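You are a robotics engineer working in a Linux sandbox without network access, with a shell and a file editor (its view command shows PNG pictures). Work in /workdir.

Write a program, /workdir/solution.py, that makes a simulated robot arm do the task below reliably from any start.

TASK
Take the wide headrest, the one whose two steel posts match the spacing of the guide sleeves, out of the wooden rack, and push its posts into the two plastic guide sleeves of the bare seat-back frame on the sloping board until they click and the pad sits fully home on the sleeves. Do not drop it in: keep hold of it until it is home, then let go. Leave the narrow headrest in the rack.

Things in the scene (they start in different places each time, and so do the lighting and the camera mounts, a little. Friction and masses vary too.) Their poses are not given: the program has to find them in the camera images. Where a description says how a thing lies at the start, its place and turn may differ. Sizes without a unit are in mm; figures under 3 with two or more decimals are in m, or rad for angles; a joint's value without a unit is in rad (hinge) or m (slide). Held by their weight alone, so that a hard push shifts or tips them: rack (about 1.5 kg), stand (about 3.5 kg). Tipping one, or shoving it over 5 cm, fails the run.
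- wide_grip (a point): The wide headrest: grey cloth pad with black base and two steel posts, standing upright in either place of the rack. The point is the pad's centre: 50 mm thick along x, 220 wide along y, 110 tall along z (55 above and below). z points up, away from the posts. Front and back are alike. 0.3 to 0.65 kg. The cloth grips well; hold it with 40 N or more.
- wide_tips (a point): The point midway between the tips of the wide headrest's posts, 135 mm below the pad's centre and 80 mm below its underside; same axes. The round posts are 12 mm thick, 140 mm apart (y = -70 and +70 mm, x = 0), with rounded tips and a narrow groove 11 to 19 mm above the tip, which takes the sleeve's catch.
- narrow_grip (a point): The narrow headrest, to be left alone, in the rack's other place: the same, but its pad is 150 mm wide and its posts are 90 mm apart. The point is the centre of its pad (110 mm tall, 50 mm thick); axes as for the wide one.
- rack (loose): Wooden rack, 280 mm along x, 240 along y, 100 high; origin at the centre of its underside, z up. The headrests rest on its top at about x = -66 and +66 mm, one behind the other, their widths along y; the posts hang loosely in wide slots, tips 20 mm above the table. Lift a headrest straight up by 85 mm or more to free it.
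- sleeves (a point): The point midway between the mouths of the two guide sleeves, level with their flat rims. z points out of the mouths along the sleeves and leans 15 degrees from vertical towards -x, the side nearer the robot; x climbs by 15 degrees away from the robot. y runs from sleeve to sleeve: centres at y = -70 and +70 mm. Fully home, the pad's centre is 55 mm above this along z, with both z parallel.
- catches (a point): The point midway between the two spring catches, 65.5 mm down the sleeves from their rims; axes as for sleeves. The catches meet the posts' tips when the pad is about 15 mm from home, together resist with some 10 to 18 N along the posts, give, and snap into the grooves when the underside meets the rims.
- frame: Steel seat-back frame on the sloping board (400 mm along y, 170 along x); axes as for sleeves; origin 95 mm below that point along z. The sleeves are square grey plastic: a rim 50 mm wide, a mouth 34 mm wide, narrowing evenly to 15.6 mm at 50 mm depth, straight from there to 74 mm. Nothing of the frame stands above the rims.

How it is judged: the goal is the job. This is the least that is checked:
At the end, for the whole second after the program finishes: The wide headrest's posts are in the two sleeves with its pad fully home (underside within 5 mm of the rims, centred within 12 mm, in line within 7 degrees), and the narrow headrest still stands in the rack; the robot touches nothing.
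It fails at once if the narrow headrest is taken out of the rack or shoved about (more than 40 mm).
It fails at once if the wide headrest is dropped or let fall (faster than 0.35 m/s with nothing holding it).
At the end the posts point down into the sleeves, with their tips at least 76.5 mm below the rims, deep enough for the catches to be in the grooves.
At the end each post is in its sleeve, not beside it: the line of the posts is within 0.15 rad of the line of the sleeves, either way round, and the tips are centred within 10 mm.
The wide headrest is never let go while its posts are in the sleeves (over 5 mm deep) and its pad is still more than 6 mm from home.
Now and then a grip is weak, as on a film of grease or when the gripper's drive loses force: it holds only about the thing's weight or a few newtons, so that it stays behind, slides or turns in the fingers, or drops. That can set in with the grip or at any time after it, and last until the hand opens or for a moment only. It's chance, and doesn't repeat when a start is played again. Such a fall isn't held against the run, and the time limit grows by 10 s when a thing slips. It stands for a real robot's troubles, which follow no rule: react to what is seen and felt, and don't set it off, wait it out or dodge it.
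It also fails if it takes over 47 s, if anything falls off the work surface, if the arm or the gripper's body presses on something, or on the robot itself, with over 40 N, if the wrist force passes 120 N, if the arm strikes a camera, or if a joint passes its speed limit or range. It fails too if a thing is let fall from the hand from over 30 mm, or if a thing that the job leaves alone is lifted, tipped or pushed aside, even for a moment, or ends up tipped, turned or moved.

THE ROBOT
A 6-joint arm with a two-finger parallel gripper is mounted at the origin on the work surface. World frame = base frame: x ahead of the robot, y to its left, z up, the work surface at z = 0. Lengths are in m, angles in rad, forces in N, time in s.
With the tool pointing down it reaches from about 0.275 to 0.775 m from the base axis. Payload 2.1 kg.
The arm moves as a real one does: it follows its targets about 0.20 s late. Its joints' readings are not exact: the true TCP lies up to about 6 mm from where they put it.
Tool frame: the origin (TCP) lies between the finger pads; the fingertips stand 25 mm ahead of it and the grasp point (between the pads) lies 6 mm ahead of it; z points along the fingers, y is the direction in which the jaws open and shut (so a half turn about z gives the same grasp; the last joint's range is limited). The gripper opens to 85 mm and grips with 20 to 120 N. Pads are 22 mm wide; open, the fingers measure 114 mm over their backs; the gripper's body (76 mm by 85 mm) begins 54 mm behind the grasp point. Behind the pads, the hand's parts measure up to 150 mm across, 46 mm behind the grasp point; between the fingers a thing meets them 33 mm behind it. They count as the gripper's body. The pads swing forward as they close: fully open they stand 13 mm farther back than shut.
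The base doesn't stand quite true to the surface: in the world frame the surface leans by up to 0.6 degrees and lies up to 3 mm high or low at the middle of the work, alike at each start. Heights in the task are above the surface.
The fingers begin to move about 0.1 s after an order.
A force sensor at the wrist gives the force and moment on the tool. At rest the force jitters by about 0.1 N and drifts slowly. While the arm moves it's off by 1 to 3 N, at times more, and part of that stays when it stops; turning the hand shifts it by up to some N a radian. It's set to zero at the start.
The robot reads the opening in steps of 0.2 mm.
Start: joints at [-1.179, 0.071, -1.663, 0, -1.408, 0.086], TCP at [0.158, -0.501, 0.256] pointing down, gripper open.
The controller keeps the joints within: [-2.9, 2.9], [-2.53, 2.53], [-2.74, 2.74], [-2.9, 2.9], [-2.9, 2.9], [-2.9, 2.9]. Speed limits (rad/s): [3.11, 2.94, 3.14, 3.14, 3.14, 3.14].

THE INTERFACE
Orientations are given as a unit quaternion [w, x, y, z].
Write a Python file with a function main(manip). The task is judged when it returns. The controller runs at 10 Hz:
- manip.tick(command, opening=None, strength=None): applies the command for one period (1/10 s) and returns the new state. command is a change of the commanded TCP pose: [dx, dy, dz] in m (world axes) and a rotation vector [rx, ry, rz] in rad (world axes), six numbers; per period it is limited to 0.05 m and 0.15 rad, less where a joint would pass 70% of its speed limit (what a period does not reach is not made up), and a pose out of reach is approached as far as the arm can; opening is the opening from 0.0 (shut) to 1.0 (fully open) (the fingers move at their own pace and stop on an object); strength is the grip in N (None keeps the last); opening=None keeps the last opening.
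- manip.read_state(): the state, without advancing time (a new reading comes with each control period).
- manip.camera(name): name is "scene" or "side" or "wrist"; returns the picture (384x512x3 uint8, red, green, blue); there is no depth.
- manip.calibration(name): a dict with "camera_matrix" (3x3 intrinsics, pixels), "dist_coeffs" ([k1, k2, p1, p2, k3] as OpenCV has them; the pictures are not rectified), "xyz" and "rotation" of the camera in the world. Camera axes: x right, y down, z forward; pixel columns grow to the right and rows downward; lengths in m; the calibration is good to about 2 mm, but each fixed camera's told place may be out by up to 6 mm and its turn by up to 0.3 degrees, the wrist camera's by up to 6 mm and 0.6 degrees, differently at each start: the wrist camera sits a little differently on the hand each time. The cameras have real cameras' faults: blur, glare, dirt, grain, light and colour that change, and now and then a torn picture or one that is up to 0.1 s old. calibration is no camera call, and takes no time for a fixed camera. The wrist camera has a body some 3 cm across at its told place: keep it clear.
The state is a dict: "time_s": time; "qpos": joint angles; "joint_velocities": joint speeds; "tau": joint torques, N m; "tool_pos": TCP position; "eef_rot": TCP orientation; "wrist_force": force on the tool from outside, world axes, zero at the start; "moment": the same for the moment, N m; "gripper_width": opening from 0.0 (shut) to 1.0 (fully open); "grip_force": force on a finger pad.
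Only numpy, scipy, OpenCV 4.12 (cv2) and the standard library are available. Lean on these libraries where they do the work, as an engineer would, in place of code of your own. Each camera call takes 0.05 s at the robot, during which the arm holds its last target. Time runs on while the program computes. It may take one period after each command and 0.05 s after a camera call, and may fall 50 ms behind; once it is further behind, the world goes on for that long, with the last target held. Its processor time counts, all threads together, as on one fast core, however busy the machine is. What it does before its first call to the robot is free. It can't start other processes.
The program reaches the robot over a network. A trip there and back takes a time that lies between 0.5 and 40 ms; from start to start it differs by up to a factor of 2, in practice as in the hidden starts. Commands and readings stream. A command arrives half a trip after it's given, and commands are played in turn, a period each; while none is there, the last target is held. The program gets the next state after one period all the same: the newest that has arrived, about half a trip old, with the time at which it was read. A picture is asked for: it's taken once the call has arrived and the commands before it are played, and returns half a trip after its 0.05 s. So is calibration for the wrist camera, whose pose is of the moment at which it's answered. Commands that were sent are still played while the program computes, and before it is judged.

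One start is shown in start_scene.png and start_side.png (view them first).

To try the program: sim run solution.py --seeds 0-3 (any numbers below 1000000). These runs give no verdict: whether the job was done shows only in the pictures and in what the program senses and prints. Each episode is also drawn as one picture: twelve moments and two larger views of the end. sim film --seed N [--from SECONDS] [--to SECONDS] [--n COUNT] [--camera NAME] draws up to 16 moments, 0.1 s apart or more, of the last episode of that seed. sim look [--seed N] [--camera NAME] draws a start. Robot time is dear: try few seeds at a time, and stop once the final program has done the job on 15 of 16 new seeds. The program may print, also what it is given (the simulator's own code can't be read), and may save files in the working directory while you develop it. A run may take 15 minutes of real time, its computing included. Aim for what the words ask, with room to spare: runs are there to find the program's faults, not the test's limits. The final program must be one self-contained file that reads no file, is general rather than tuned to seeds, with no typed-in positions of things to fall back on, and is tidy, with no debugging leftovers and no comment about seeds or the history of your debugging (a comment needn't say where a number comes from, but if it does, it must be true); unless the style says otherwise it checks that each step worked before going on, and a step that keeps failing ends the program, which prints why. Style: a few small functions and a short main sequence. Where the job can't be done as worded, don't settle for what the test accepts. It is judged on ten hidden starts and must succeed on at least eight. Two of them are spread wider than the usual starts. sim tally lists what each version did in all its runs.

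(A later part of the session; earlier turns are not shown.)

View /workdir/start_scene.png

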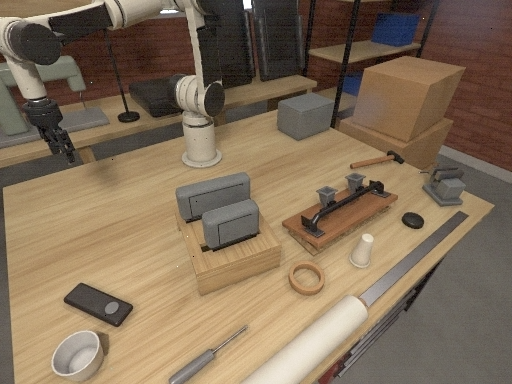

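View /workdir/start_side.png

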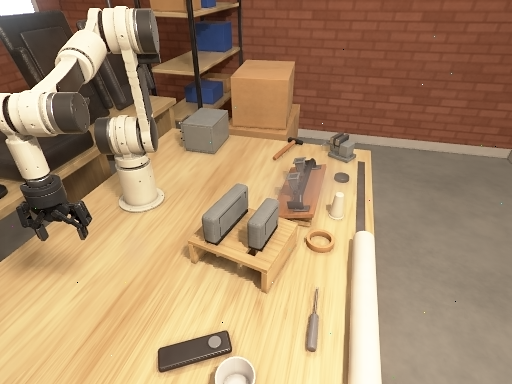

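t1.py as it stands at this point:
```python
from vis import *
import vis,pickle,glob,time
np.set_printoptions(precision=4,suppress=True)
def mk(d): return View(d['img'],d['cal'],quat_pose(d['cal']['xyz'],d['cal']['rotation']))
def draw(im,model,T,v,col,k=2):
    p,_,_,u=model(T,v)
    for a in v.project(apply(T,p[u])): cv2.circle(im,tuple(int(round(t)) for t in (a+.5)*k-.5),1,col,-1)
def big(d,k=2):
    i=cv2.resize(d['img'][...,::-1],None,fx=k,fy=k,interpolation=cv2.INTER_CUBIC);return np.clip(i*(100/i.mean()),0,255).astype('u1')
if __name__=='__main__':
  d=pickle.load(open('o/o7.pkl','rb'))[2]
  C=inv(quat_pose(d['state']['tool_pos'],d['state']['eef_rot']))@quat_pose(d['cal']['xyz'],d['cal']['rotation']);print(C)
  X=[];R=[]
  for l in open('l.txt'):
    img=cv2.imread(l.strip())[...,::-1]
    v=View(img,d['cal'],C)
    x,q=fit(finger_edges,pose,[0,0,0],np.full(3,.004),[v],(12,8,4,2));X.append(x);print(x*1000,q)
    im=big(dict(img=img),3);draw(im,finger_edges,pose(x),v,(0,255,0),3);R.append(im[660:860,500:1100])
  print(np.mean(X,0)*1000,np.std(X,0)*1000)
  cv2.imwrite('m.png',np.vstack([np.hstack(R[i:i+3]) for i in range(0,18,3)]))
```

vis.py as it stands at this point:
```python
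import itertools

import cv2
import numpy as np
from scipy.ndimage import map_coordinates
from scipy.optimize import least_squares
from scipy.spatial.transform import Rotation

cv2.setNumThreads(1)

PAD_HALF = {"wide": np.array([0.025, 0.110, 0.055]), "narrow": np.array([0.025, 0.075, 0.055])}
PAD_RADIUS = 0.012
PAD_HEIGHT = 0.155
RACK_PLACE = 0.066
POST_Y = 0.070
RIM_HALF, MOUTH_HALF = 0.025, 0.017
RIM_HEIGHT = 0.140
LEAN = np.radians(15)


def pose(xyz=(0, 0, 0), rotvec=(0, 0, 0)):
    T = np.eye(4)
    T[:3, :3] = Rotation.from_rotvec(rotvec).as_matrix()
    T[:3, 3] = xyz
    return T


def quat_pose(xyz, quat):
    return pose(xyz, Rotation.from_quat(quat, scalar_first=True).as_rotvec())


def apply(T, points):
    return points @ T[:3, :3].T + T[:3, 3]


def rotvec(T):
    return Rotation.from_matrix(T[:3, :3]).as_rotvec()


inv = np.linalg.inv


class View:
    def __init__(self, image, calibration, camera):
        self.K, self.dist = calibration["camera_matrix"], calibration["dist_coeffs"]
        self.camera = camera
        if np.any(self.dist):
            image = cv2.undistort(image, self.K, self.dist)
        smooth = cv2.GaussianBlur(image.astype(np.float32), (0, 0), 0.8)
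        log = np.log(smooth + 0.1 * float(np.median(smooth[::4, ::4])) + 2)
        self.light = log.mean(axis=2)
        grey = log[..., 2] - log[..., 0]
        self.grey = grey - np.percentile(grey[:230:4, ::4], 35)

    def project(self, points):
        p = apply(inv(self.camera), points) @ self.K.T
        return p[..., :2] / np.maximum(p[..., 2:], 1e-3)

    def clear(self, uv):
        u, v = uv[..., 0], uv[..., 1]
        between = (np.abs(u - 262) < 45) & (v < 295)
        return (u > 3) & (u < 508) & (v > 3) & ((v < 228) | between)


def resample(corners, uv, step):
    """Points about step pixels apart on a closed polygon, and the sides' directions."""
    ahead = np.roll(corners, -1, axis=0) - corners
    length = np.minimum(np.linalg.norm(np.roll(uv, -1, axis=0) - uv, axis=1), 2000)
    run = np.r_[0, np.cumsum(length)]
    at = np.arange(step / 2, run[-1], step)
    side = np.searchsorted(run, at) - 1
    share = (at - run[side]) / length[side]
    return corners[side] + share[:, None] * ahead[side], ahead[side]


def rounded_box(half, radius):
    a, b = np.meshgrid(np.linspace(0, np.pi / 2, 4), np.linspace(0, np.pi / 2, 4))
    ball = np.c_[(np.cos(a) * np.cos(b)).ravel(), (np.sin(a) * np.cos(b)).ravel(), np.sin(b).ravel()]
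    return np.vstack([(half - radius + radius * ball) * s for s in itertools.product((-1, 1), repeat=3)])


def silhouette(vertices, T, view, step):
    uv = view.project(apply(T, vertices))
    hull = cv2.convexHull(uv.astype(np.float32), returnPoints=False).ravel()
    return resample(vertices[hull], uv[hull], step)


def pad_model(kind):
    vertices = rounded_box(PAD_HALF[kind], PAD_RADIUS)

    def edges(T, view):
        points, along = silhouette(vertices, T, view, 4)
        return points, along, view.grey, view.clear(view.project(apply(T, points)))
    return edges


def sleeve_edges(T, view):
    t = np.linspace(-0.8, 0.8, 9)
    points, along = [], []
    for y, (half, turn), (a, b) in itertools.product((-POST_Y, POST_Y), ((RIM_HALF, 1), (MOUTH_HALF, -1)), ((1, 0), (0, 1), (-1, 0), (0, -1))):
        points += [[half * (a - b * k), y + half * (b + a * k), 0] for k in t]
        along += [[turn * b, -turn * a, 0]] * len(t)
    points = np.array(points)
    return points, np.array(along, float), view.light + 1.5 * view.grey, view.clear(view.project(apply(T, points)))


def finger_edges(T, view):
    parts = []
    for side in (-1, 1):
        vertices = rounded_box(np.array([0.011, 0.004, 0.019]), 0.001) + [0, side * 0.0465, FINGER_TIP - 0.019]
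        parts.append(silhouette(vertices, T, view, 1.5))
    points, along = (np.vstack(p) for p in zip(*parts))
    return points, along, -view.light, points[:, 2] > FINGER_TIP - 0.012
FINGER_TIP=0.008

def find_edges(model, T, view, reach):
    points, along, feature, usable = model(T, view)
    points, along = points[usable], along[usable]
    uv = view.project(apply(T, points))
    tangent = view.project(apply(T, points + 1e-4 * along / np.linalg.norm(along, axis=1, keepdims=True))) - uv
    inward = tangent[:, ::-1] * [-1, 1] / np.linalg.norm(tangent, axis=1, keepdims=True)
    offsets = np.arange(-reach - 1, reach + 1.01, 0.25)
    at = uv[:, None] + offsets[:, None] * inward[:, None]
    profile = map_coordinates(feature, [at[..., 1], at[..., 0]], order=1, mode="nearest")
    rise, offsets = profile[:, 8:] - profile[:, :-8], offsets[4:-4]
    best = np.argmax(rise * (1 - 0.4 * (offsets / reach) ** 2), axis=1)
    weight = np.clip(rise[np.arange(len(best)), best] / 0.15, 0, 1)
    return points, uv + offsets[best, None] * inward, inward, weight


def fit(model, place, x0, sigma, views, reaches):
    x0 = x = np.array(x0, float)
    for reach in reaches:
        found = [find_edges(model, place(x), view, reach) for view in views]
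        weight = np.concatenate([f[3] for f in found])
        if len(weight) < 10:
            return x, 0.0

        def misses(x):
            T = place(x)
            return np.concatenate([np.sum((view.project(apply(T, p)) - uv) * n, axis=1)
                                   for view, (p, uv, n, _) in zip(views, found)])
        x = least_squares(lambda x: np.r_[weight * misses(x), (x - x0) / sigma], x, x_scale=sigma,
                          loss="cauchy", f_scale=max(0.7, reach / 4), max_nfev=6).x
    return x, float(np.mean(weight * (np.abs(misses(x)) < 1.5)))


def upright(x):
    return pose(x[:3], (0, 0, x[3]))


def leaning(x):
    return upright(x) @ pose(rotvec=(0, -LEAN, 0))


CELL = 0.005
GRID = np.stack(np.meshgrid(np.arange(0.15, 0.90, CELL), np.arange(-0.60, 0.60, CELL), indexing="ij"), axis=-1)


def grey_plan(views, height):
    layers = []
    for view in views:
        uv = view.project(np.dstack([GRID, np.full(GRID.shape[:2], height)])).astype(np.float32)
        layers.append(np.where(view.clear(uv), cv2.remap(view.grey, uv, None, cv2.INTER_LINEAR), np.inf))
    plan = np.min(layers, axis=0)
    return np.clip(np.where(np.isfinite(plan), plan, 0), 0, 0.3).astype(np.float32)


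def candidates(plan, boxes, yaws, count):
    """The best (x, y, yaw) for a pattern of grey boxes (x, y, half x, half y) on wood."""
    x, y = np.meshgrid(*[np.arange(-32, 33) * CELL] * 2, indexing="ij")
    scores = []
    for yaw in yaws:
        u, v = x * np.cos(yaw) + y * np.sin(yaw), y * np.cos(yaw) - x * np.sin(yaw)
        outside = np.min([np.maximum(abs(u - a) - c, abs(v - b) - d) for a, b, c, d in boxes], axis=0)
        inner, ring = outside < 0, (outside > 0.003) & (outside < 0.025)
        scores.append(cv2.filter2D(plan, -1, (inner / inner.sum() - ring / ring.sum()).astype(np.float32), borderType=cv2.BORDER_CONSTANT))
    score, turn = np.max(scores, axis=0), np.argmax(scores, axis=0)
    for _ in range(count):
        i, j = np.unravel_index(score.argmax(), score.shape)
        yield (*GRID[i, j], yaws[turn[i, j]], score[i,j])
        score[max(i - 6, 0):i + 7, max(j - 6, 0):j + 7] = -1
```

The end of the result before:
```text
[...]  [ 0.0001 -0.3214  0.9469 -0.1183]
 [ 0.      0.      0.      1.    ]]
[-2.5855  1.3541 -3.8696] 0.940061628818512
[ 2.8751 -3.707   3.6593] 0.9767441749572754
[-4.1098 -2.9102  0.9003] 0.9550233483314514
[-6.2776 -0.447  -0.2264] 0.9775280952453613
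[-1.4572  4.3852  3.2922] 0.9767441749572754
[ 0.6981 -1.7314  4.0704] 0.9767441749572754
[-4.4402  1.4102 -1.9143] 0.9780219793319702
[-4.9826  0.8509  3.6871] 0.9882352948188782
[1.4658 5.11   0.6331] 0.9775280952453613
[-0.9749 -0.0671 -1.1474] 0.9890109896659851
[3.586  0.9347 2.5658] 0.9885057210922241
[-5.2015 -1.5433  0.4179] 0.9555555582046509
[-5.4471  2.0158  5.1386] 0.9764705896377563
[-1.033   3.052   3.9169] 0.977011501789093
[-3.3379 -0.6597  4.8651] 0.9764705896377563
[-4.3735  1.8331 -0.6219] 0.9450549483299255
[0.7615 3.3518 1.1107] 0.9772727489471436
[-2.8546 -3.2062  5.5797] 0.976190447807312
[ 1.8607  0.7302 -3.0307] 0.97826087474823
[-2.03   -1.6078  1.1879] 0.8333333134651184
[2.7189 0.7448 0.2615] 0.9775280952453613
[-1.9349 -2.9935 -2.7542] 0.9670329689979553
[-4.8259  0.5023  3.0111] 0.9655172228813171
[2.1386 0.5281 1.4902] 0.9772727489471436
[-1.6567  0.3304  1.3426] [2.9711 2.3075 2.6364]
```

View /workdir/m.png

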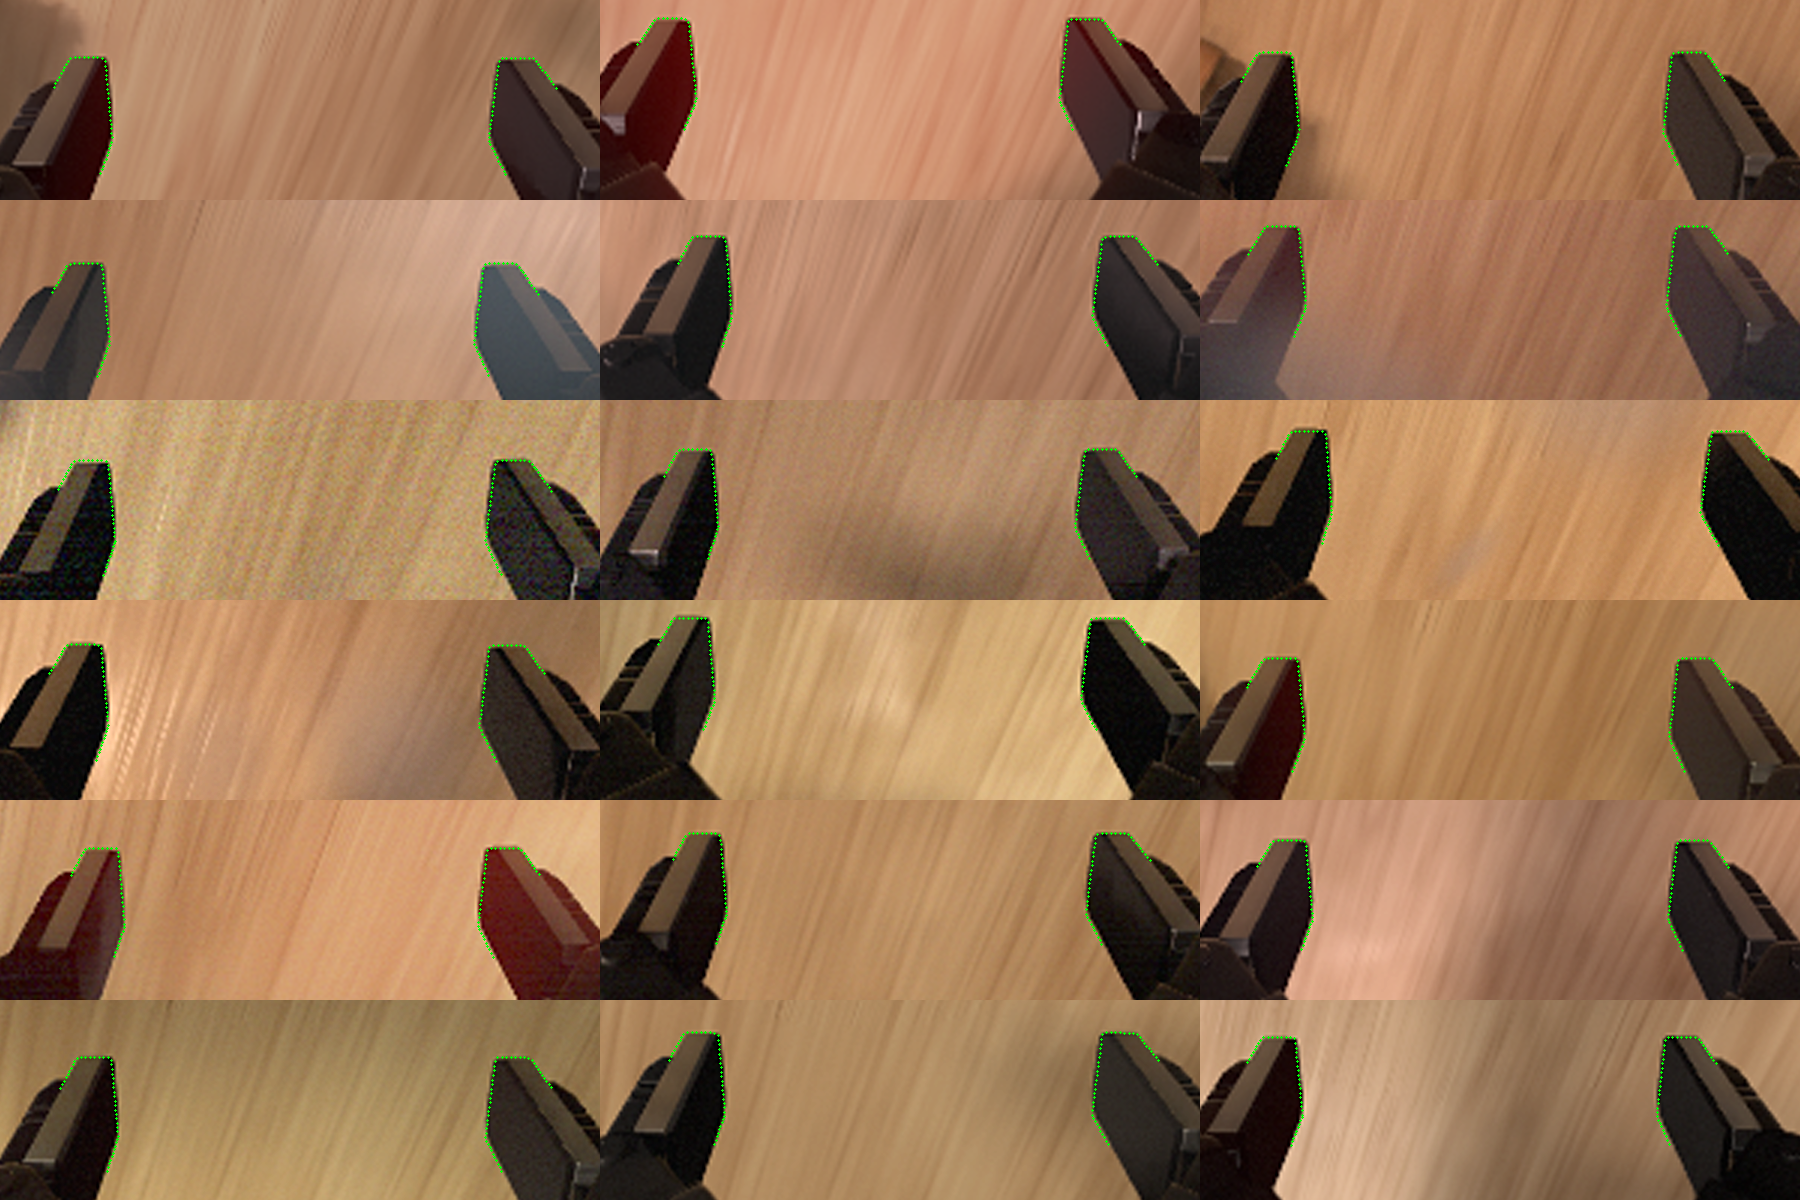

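```bash
cd /workdir; sed -i 's/^FINGER_TIP=0.008/FINGER_TIP=0.012/; s/return points, along, -view.light, points/return points, along, -np.exp(view.light - np.median(view.light[:230:4, ::4])), points/' vis.py; python3 t1.py | tail -1; cat > t2.py <<'E'
from t1 import *
R=[]
for s in (7,8,14,15,17,21):
  D=pickle.load(open(f'o/o{s}.pkl','rb'))[2:]
  t0=time.process_time()
  V=[mk(d) for d in D]
  tools=[quat_pose(d['state']['tool_pos'],d['state']['eef_rot']) for d in D]
  C=inv(tools[0])@V[0].camera
  for v in V: v.camera=C
  x,q=fit(finger_edges,pose,[0,0,0],np.full(3,.004),V,(12,8,4,2));print(s,x*1000,q)
  for v,T in zip(V,tools): v.camera=T@pose(-x)@C
  ims=[big(d) for d in D]
  t1=time.process_time()
  plan=grey_plan(V,.2)
  for c in candidates(plan,[(-.066,0,.025,.11),(.066,0,.025,.075)],np.radians(np.arange(-180,180,7.5)),2):
    out=[]
    for kind,sg in (('wide',-1),('narrow',1)):
      p=apply(pose((c[0],c[1],.155),(0,0,c[2])),np.array([sg*.066,0,0]))
      m=pad_model(kind)
      x,q=fit(m,upright,[*p,c[2]],np.array([.02,.02,.003,.15]),V,(12,8,4,2))
      print('  ',kind,np.array(c),x,round(q,2))
      if q>.4:
        for im,v in zip(ims,V): draw(im,m,upright(x),v,(0,255,0))
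  t2=time.process_time()
  plan=grey_plan(V,.14)
  for c in candidates(plan,[(0,-.07,.025,.025),(0,.07,.025,.025),(.045,0,.008,.14)],np.radians(np.arange(-75,76,5)),3):
      x,q=fit(sleeve_edges,leaning,[*c[:2],.14,c[2]],np.array([.02,.02,.005,.15]),V,(6,4,3,2))
      print('   sl',np.array(c),x,round(q,2))
      if q>.4:
        for im,v in zip(ims,V): draw(im,sleeve_edges,leaning(x),v,(0,255,255))
  print(t1-t0,t2-t1,time.process_time()-t2)
  R.append(np.hstack(ims)[:500])
cv2.imwrite('m.png',np.vstack(R[:3]));cv2.imwrite('m2.png',np.vstack(R[3:]))
E
OMP_NUM_THREADS=1 python3 t2.py
```

View /workdir/m.png

```text
[-1.7638  0.4003 -1.9156] [3.0063 2.313  2.6428]
7 [-1.8304 -0.6549 -3.5108] 0.9363301396369934
   wide [0.5    0.145  0.2618 0.2444] [0.4401 0.1263 0.1449 0.207 ] 0.91
   narrow [0.5    0.145  0.2618 0.2444] [0.5699 0.1591 0.1436 0.2637] 0.77
   wide [ 0.51    0.11   -2.8798  0.1943] [ 0.5794  0.1246  0.1427 -2.8813] 0.51
   narrow [ 0.51    0.11   -2.8798  0.1943] [ 0.444   0.1076  0.1462 -2.9261] 0.83
   sl [ 0.41   -0.265  -0.0873  0.229 ] [ 0.4118 -0.2663  0.1387 -0.131 ] 0.9
   sl [ 0.5     0.19   -1.309   0.1383] [ 0.5001  0.1937  0.1416 -1.3466] 0.25
   sl [ 0.415  -0.23   -0.0873  0.1315] [ 0.4166 -0.2248  0.1373 -0.1284] 0.52
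0.07102002800000001 0.18599242099999996 0.13445744199999998
8 [-3.1668 -1.2236 -3.4709] 0.966292142868042
   wide [ 0.54   -0.19    0.2618  0.2351] [ 0.4836 -0.2185  0.1578  0.2962] 0.91
   narrow [ 0.54   -0.19    0.2618  0.2351] [ 0.6029 -0.1711  0.1504  0.316 ] 0.88
   wide [ 0.555  -0.225  -2.7489  0.1786] [ 0.6141 -0.2065  0.1531 -2.8251] 0.69
   narrow [ 0.555  -0.225  -2.7489  0.1786] [ 0.4895 -0.2399  0.1643 -2.8475] 0.76
   sl [0.475  0.21   0.0873 0.2027] [0.4807 0.2092 0.1389 0.1456] 1.0
   sl [ 0.535  -0.17   -0.8727  0.1381] [ 0.5347 -0.1668  0.1454 -0.8531] 0.25
   sl [ 0.465  -0.245   0.3491  0.1345] [ 0.4672 -0.2467  0.122   0.3985] 0.17
0.05630559099999999 0.18005829000000007 0.13486928099999984
14 [-4.3956  2.2478 -3.0772] 0.9756314754486084
   wide [ 0.51    0.29   -0.1309  0.2407] [ 0.4478  0.2986  0.1495 -0.0476] 0.91
   narrow [ 0.51    0.29   -0.1309  0.2407] [ 0.5811  0.2887  0.1478 -0.0942] 0.85
   wide [0.515  0.325  3.0107 0.1964] [0.5816 0.3245 0.1564 3.0522] 0.58
   narrow [0.515  0.325  3.0107 0.1964] [0.4496 0.3297 0.155  3.0905] 0.74
   sl [ 0.58   -0.18    0.1745  0.1973] [ 0.5928 -0.1801  0.1361  0.1855] 0.98
   sl [ 0.42    0.33   -0.0873  0.1382] [ 0.4056  0.3327  0.1368 -0.0709] 0.36
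   sl [0.51   0.26   1.309  0.1359] [0.5063 0.2568 0.1324 1.3054] 0.32
0.05241829000000009 0.173204087 0.13577786200000008
15 [-0.7475 -4.5975 -5.6799] 0.9665236473083496
   wide [ 0.475  -0.33    2.4871  0.191 ] [ 0.5343 -0.3729  0.1344  2.5679] 0.7
   narrow [ 0.475  -0.33    2.4871  0.191 ] [ 0.4242 -0.2932  0.1619  2.5659] 0.82
   wide [ 0.49   -0.5     1.8326  0.1474] [ 0.508  -0.5598  0.1546  1.9011] 0.21
   narrow [ 0.49   -0.5     1.8326  0.1474] [ 0.479  -0.423   0.1729  2.0494] 0.19
   sl [ 0.595   0.17   -0.1745  0.1608] [ 0.6018  0.1684  0.1375 -0.1276] 0.73
   sl [ 0.45   -0.395   1.0472  0.1346] [ 0.4538 -0.3843  0.1632  1.0642] 0.31
   sl [ 0.51   -0.39   -0.5236  0.1262] [ 0.5028 -0.4024  0.1241 -0.5973] 0.34
0.055224492000000014 0.16234781199999992 0.12369005799999999
17 [ 1.9696 -0.1659 -5.6499] 0.9780219793319702
   wide [ 0.51   -0.29    0.1309  0.2434] [ 0.4473 -0.3046  0.1427  0.0449] 0.91
   narrow [ 0.51   -0.29    0.1309  0.2434] [ 0.586  -0.2916  0.141   0.0855] 0.83
   wide [ 0.515  -0.33   -3.1416  0.2241] [ 0.5794 -0.3267  0.1604 -3.1162] 0.65
   narrow [ 0.515  -0.33   -3.1416  0.2241] [ 0.449  -0.3359  0.1483 -3.1035] 0.75
   sl [ 0.515   0.255  -0.0873  0.2052] [ 0.5213  0.2553  0.1398 -0.0642] 1.0
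   sl [ 0.575  -0.37    0.      0.1698] [ 0.5832 -0.3835  0.1121  0.1227] 0.4
   sl [ 0.52   -0.445   1.2217  0.1446] [ 0.5146 -0.4406  0.1399  1.283 ] 0.29
0.047849098000000145 0.16870524499999995 0.13193213100000012
21 [ 0.235   1.1115 -3.556 ] 0.9886363744735718
   wide [ 0.515  -0.275  -0.5236  0.2297] [ 0.4544 -0.2509  0.1615 -0.5042] 0.91
   narrow [ 0.515  -0.275  -0.5236  0.2297] [ 0.5705 -0.3123  0.1399 -0.5657] 0.77
   wide [ 0.495  -0.31    2.618   0.1832] [ 0.5418 -0.338   0.161   2.5723] 0.53
   narrow [ 0.495  -0.31    2.618   0.1832] [ 0.4435 -0.2706  0.1621  2.6449] 0.75
   sl [ 0.55    0.195  -0.1745  0.1985] [ 0.5561  0.1961  0.1389 -0.2033] 0.99
   sl [ 0.48   -0.36    1.309   0.1565] [ 0.481  -0.3507  0.1644  1.305 ] 0.35
   sl [ 0.44   -0.23   -0.5236  0.1326] [ 0.4392 -0.2238  0.1525 -0.4713] 0.31
0.052785910000000325 0.16652810399999973 0.12418713799999992
```

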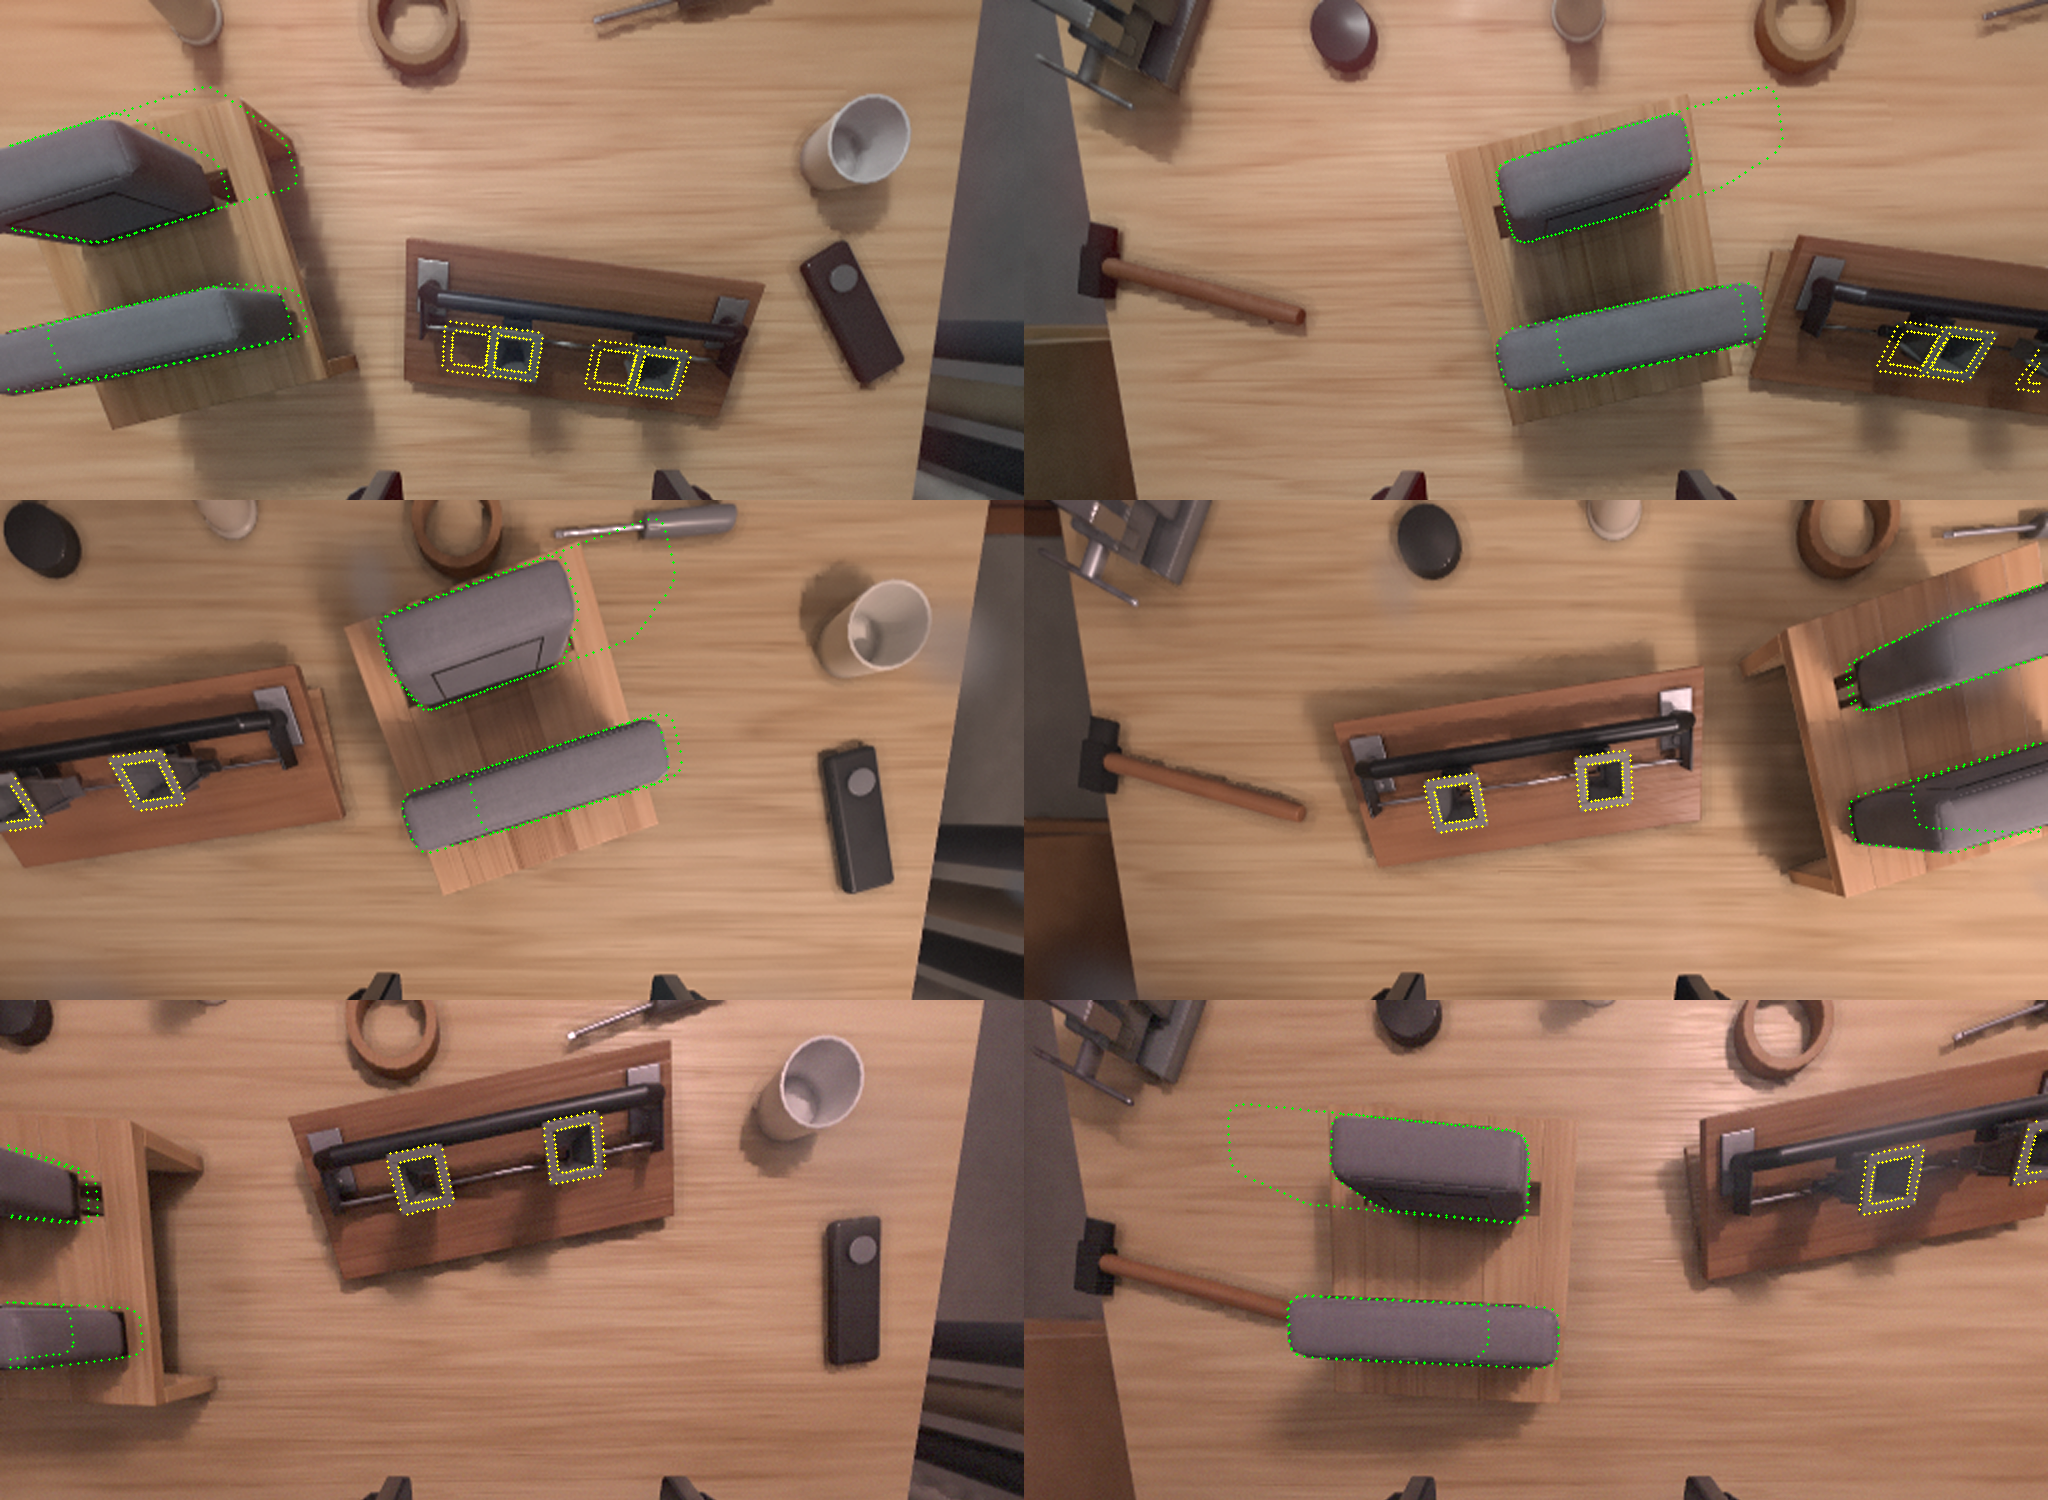

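```bash
cd /workdir; python3 - <<'E'
s=open('vis.py').read()
s=s.replace("FINGER_TIP=0.012\n","").replace("LEAN = np","FINGER_TIP = 0.012\nLEAN = np").replace(", score[i,j])",")")
s+='''

class Failure(Exception):
    pass


class Robot:
    def __init__(self, manip):
        self.manip, self.state = manip, manip.read_state()
        self.target = self.tool
        calibration = manip.calibration("wrist")
        self.calibration = calibration
        self.mount = inv(self.tool) @ quat_pose(calibration["xyz"], calibration["rotation"])

    @property
    def tool(self):
        return quat_pose(self.state["tool_pos"], self.state["eef_rot"])

    def step(self, target=None, **grip):
        target = self.target if target is None else target
        self.state = self.manip.tick(np.r_[target[:3, 3] - self.target[:3, 3], rotvec(target @ inv(self.target))], **grip)
        self.target = target

    def move(self, goal, speed=0.35):
        start = self.target
        shift, turn = goal[:3, 3] - start[:3, 3], rotvec(goal @ inv(start))
        ticks = int(np.ceil(10 * max(np.linalg.norm(shift) / speed, np.linalg.norm(turn) / 0.9))) + 3
        for u in np.arange(1, ticks + 1) / ticks:
            u = u * u * (3 - 2 * u)
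            target = pose(rotvec=u * turn) @ start
            target[:3, 3] = start[:3, 3] + u * shift
            self.step(target)

    def wait(self, ticks):
        for _ in range(ticks):
            self.step()

    def look(self):
        return View(self.manip.camera("wrist"), self.calibration, self.tool @ self.mount)


def hand_on(pad, flip):
    return pad @ pose((0, 0, 0.033), (0, 0, flip * np.pi / 2)) @ pose(rotvec=(np.pi, 0, 0))


def main(manip):
    np.set_printoptions(precision=4, suppress=True)
    r = Robot(manip)
    v = r.look(); v.camera = r.mount
    x, q = fit(finger_edges, pose, [0, 0, 0], np.full(3, .004), [v], (12, 8, 4, 2)); print('fingers', x, q)
    r.mount = pose(-x) @ r.mount
    V = []
    for y in (-0.2, 0.2):
        r.move(pose((0.42, y, 0.44), (0, -0.15, 0)) @ pose(rotvec=(np.pi, 0, 0))); r.wait(3)
        V.append(r.look())
    out = []
    for c in candidates(grey_plan(V, .2), [(-.066, 0, .025, .11), (.066, 0, .025, .075)], np.radians(np.arange(-180, 180, 7.5)), 2):
        f = [fit(pad_model(kind), upright, [*apply(pose((c[0], c[1], .155), (0, 0, c[2])), np.array([sg * .066, 0, 0])), c[2]], np.array([.02, .02, .001, .15]), V, (12, 8, 4, 2)) for kind, sg in (('wide', -1), ('narrow', 1))]
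        out.append((f[0][1] * f[1][1], f[0][0]))
    print(out)
    wide = max(out, key=lambda o: o[0])[1]
    wide[3] = (wide[3] + np.pi / 2) % np.pi - np.pi / 2
    out = [fit(sleeve_edges, leaning, [*c[:2], .14, c[2]], np.array([.02, .02, .005, .15]), V, (6, 4, 3, 2)) for c in candidates(grey_plan(V, .14), [(0, -.07, .025, .025), (0, .07, .025, .025), (.045, 0, .008, .14)], np.radians(np.arange(-75, 76, 5)), 3)]
    print(out)
    sl = max(out, key=lambda o: o[1])[0]
    flip = -1
    r.move(hand_on(leaning(sl) @ pose((0, 0, 0.125)), flip)); r.wait(5)
    sl, q = fit(sleeve_edges, leaning, sl, np.array([.02, .02, .01, .1]), [r.look()], (10, 6, 3, 2)); print('sl', sl, q)
    S = leaning(sl)
    r.move(hand_on(pose((0, 0, 0.13)) @ upright(wide), flip)); r.wait(5)
    wide, q = fit(pad_model('wide'), upright, wide, np.array([.02, .02, .002, .1]), [r.look()], (12, 8, 4, 2)); print('wide', wide, q)
    P = upright(wide)
    G = hand_on(P, flip)
    r.move(pose((0, 0, .05)) @ G, .2); r.wait(3); r.look(); r.move(G, .1); r.wait(3); r.look()
    r.step(opening=0.0, strength=80); r.wait(9); r.look()
    r.move(pose((0, 0, .04)) @ G, .15); r.wait(3); r.look()
    r.move(pose((0, 0, .21)) @ G, .25); r.wait(3); r.look(); manip.camera('scene'); manip.camera('side')
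    H = hand_on(S @ pose((0, 0, 0.055)), flip)
    up = S[:3, 2]
    A = pose(up * 0.1) @ H
    B = A.copy(); B[2, 3] = r.target[2, 3]
    r.move(B, .3); r.move(A, .2); r.wait(5); r.look(); manip.camera('scene'); manip.camera('side')
    f0 = r.state['wrist_force']
    for i in range(120):
        f = S[:3, :3].T @ (r.state['wrist_force'] - f0)
        d = S[:3, :3].T @ (r.tool[:3, 3] - H[:3, 3])
        dt = S[:3, :3].T @ (r.target[:3, 3] - H[:3, 3])
        print(i, d * 1000, dt * 1000, f.round(1))
        if f[2] > 24 or d[2] < -0.01: break
        vz = np.interp(dt[2], [0.004, 0.02, 0.05], [0.0005, 0.0015, 0.005])
        lat = np.clip(np.sign(f[:2]) * np.maximum(abs(f[:2]) - 2, 0) * 0.00005, -.001, .001)
        r.step(pose(S[:3, :3] @ [*lat, -vz]) @ r.target)
    for i in range(5):
        r.step(); print(S[:3, :3].T @ (r.tool[:3, 3] - H[:3, 3]) * 1000, S[:3, :3].T @ (r.state['wrist_force'] - f0))
    r.look()
    r.step(opening=1.0); r.wait(6); r.look()
    r.move(pose(up * 0.1) @ r.target, .15); r.wait(3); r.look()
'''
open('first.py','w').write(s)
E
cat > wrap.txt <<'E'

import pickle as _pk, os as _os, traceback as _tb
_main = main
class _Log:
    def __init__(s, m): s.m=m; s.states=[]; s.pics=[]; s.last=None
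    def read_state(s): s.last=s.m.read_state(); return s.last
    def calibration(s,n): return s.m.calibration(n)
    def tick(s,c,**k):
        s.last=s.m.tick(c,**k); s.states.append(dict(s.last,cmd=c,kw=k)); return s.last
    def camera(s,n):
        im=s.m.camera(n); s.pics.append(dict(name=n,img=im,state=s.last,cal=s.m.calibration(n) if n!='wrist' else s.cal0 if hasattr(s,'cal0') else None)); return im
def main(manip):
    L=_Log(manip); L.cal0=manip.calibration('wrist'); s0=manip.read_state()
    try: _main(L)
    except Exception: print(_tb.format_exc())
    name='log/%s.pkl'%_os.urandom(3).hex(); print('LOG',name)
    _pk.dump(dict(states=L.states,pics=L.pics,s0=s0,cal0=L.cal0),open(name,'wb'))
E
mkdir -p log; cat > go.sh <<'E'
#!/bin/bash
cat $1 wrap.txt > dev.py
sim run dev.py --seeds $2 > out.txt
awk '/^seed [0-9]+: /{s=$2; sub(":","",s)} /LOG/{print "mv " $2 " log/r" s ".pkl"}' out.txt | sh
cat out.txt
E
chmod +x go.sh; ./go.sh first.py 7
```

```text
seed 7: stopped at 21.07 s: the arm or the gripper's body pressed on something with over 40 N (gripper body on wide_c1) (21.07 s, 0.23 s of it while the program computed)
  peaks (forces smoothed over 0.04 s; joint_speed as a share of its limit): {'wrist_N': 26.77, 'joint_speed': 0.84}
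  printed:
    fingers [-0.0017 -0.0006 -0.0034] 0.9887640476226807
    [(0.7535854060967004, array([0.4391, 0.1265, 0.1463, 0.2055])), (0.47575955674545867, array([ 0.5784,  0.1244,  0.1436, -2.8719]))]
    [(array([ 0.4117, -0.2666,  0.1391, -0.1306]), 0.9215483069419861), (array([ 0.4988,  0.1942,  0.1349, -1.3472]), 0.26029637455940247), (array([ 0.4181, -0.2256,  0.1381, -0.117 ]), 0.5229353904724121)]
    sl [ 0.4107 -0.2662  0.1325 -0.1286] 0.9791960120201111
    wide [0.4409 0.1302 0.1504 0.2088] 1.0
    0 [  0.3741  -0.2074 100.7123] [  0.  -0. 100.] [0. 0. 0.]
    1 [  0.2655  -0.2158 100.3952] [ 0. -0. 95.] [ 0.1 -0.   0.6]
    2 [ 0.3932 -0.4931 99.0554] [ 0. -0. 90.] [ 0.1 -0.2  0.3]
    3 [ 0.2146 -0.5811 95.2356] [ 0. -0. 85.] [-0.  -1.1  0.7]
    4 [ 0.088  -0.425  90.2088] [ 0. -0. 80.] [-0.6  0.2  0.3]
    5 [ 0.0991 -0.2886 85.1223] [ 0. -0. 75.] [-0.8 -0.   0.8]
    6 [ 0.1482 -0.2171 80.1368] [ 0. -0. 70.] [-0.4 -0.1 -0.1]
    7 [ 0.1813 -0.189  75.1709] [ 0. -0. 65.] [ 0.1  0.2 -0.2]
    8 [ 0.1935 -0.187  70.1877] [ 0. -0. 60.] [ 0.3 -0.3  0. ]
    9 [ 0.1956 -0.1958 65.1977] [ 0. -0. 55.] [ 0.4 -0.2  0.7]
    10 [ 0.1922 -0.2151 60.2054] [ 0. -0. 50.] [-0.3 -0.2  0.1]
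    11 [ 0.1926 -0.2218 55.2083] [ 0. -0. 45.] [ 0.4 -0.1  0.2]
    12 [ 0.1982 -0.1946 50.2133] [ 0.     -0.     40.5833] [ 0.7 -0.8 -0.7]
    13 [ 0.1754 -0.1776 45.4246] [ 0.     -0.     36.6819] [-0.  -1.1  0.6]
    14 [ 0.1642 -0.1716 41.0689] [ 0.     -0.     33.2357] [-0.1 -0.4  0.1]
    15 [ 0.1721 -0.175  37.2007] [ 0.     -0.     30.1916] [-0.3 -0.4 -0. ]
    16 [ 0.1831 -0.1767 33.7706] [ 0.     -0.     27.5025] [0.3 0.1 0.3]
    17 [ 0.1893 -0.1788 30.7303] [ 0.     -0.     25.1272] [-0.3  0.1  0.1]
    18 [ 0.1911 -0.1811 28.0317] [ 0.     -0.     23.0291] [-0.2 -0.9  0.1]
    19 [ 0.1911 -0.1828 25.645 ] [ 0.     -0.     21.1757] [0.4 0.3 0.2]
    20 [ 0.1885 -0.1788 23.5306] [ 0.     -0.     19.5385] [-0.1 -0.3  0. ]
    21 [ 0.1921 -0.179  21.6679] [ 0.     -0.     18.0674] [ 0.4 -0.2  0.6]
    22 [ 0.1903 -0.179  20.0073] [ 0.     -0.     16.6881] [0.8 0.1 0.6]
    23 [ 0.1926 -0.1778 18.5031] [ 0.     -0.     15.3951] [0.2 0.3 0.2]
    24 [ 0.19   -0.1792 17.1071] [ 0.     -0.     14.1829] [-0.1 -0.2  0. ]
    25 [ 0.188  -0.1773 15.8042] [ 0.     -0.     13.0465] [-0.5 -0.4  0.6]
    26 [ 0.1844 -0.1763 14.5842] [ 0.     -0.     11.9811] [ 0.1 -0.9  0.5]
    27 [ 0.1839 -0.1763 13.4425] [ 0.     -0.     10.9823] [ 0.1 -0.4  0.4]
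    28 [ 0.193  -0.186  12.3865] [ 0.     -0.     10.0459] [ 0.1 -0.6  1.7]
    29 [ 0.5529 -0.3947 11.6406] [ 0.    -0.     9.168] [10.7 -6.2 -4.3]
    30 [ 0.1053  0.3772 10.2002] [ 0.4341 -0.2099  8.345 ] [-18.3   8.8  11.4]
seed 7 drawn, picture: /workdir/pics/film_10_7.png
1 run
```

```bash
cd /workdir; ls log; sim film --seed 7 --from 10 --to 21.1 --n 16 --camera wrist; sim film --seed 7 --from 17 --to 21.1 --n 9 --camera scene
```

View /workdir/pics/film_10_7.png

```text
picture: /workdir/pics/part_0_7.png
picture: /workdir/pics/part_1_7.png
```

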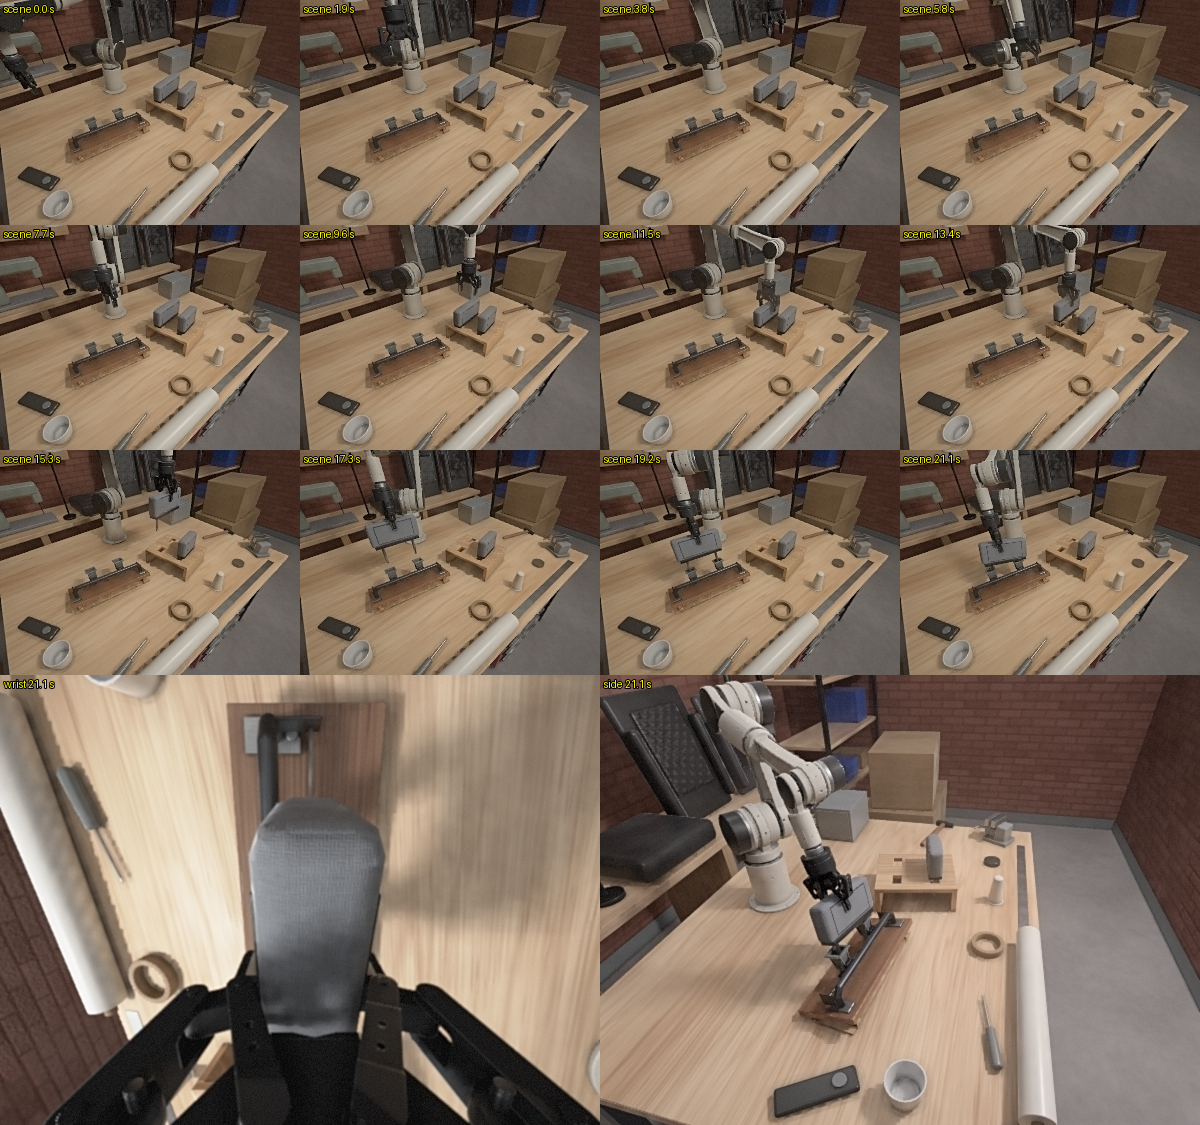

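View /workdir/pics/part_0_7.png

View /workdir/pics/part_1_7.png

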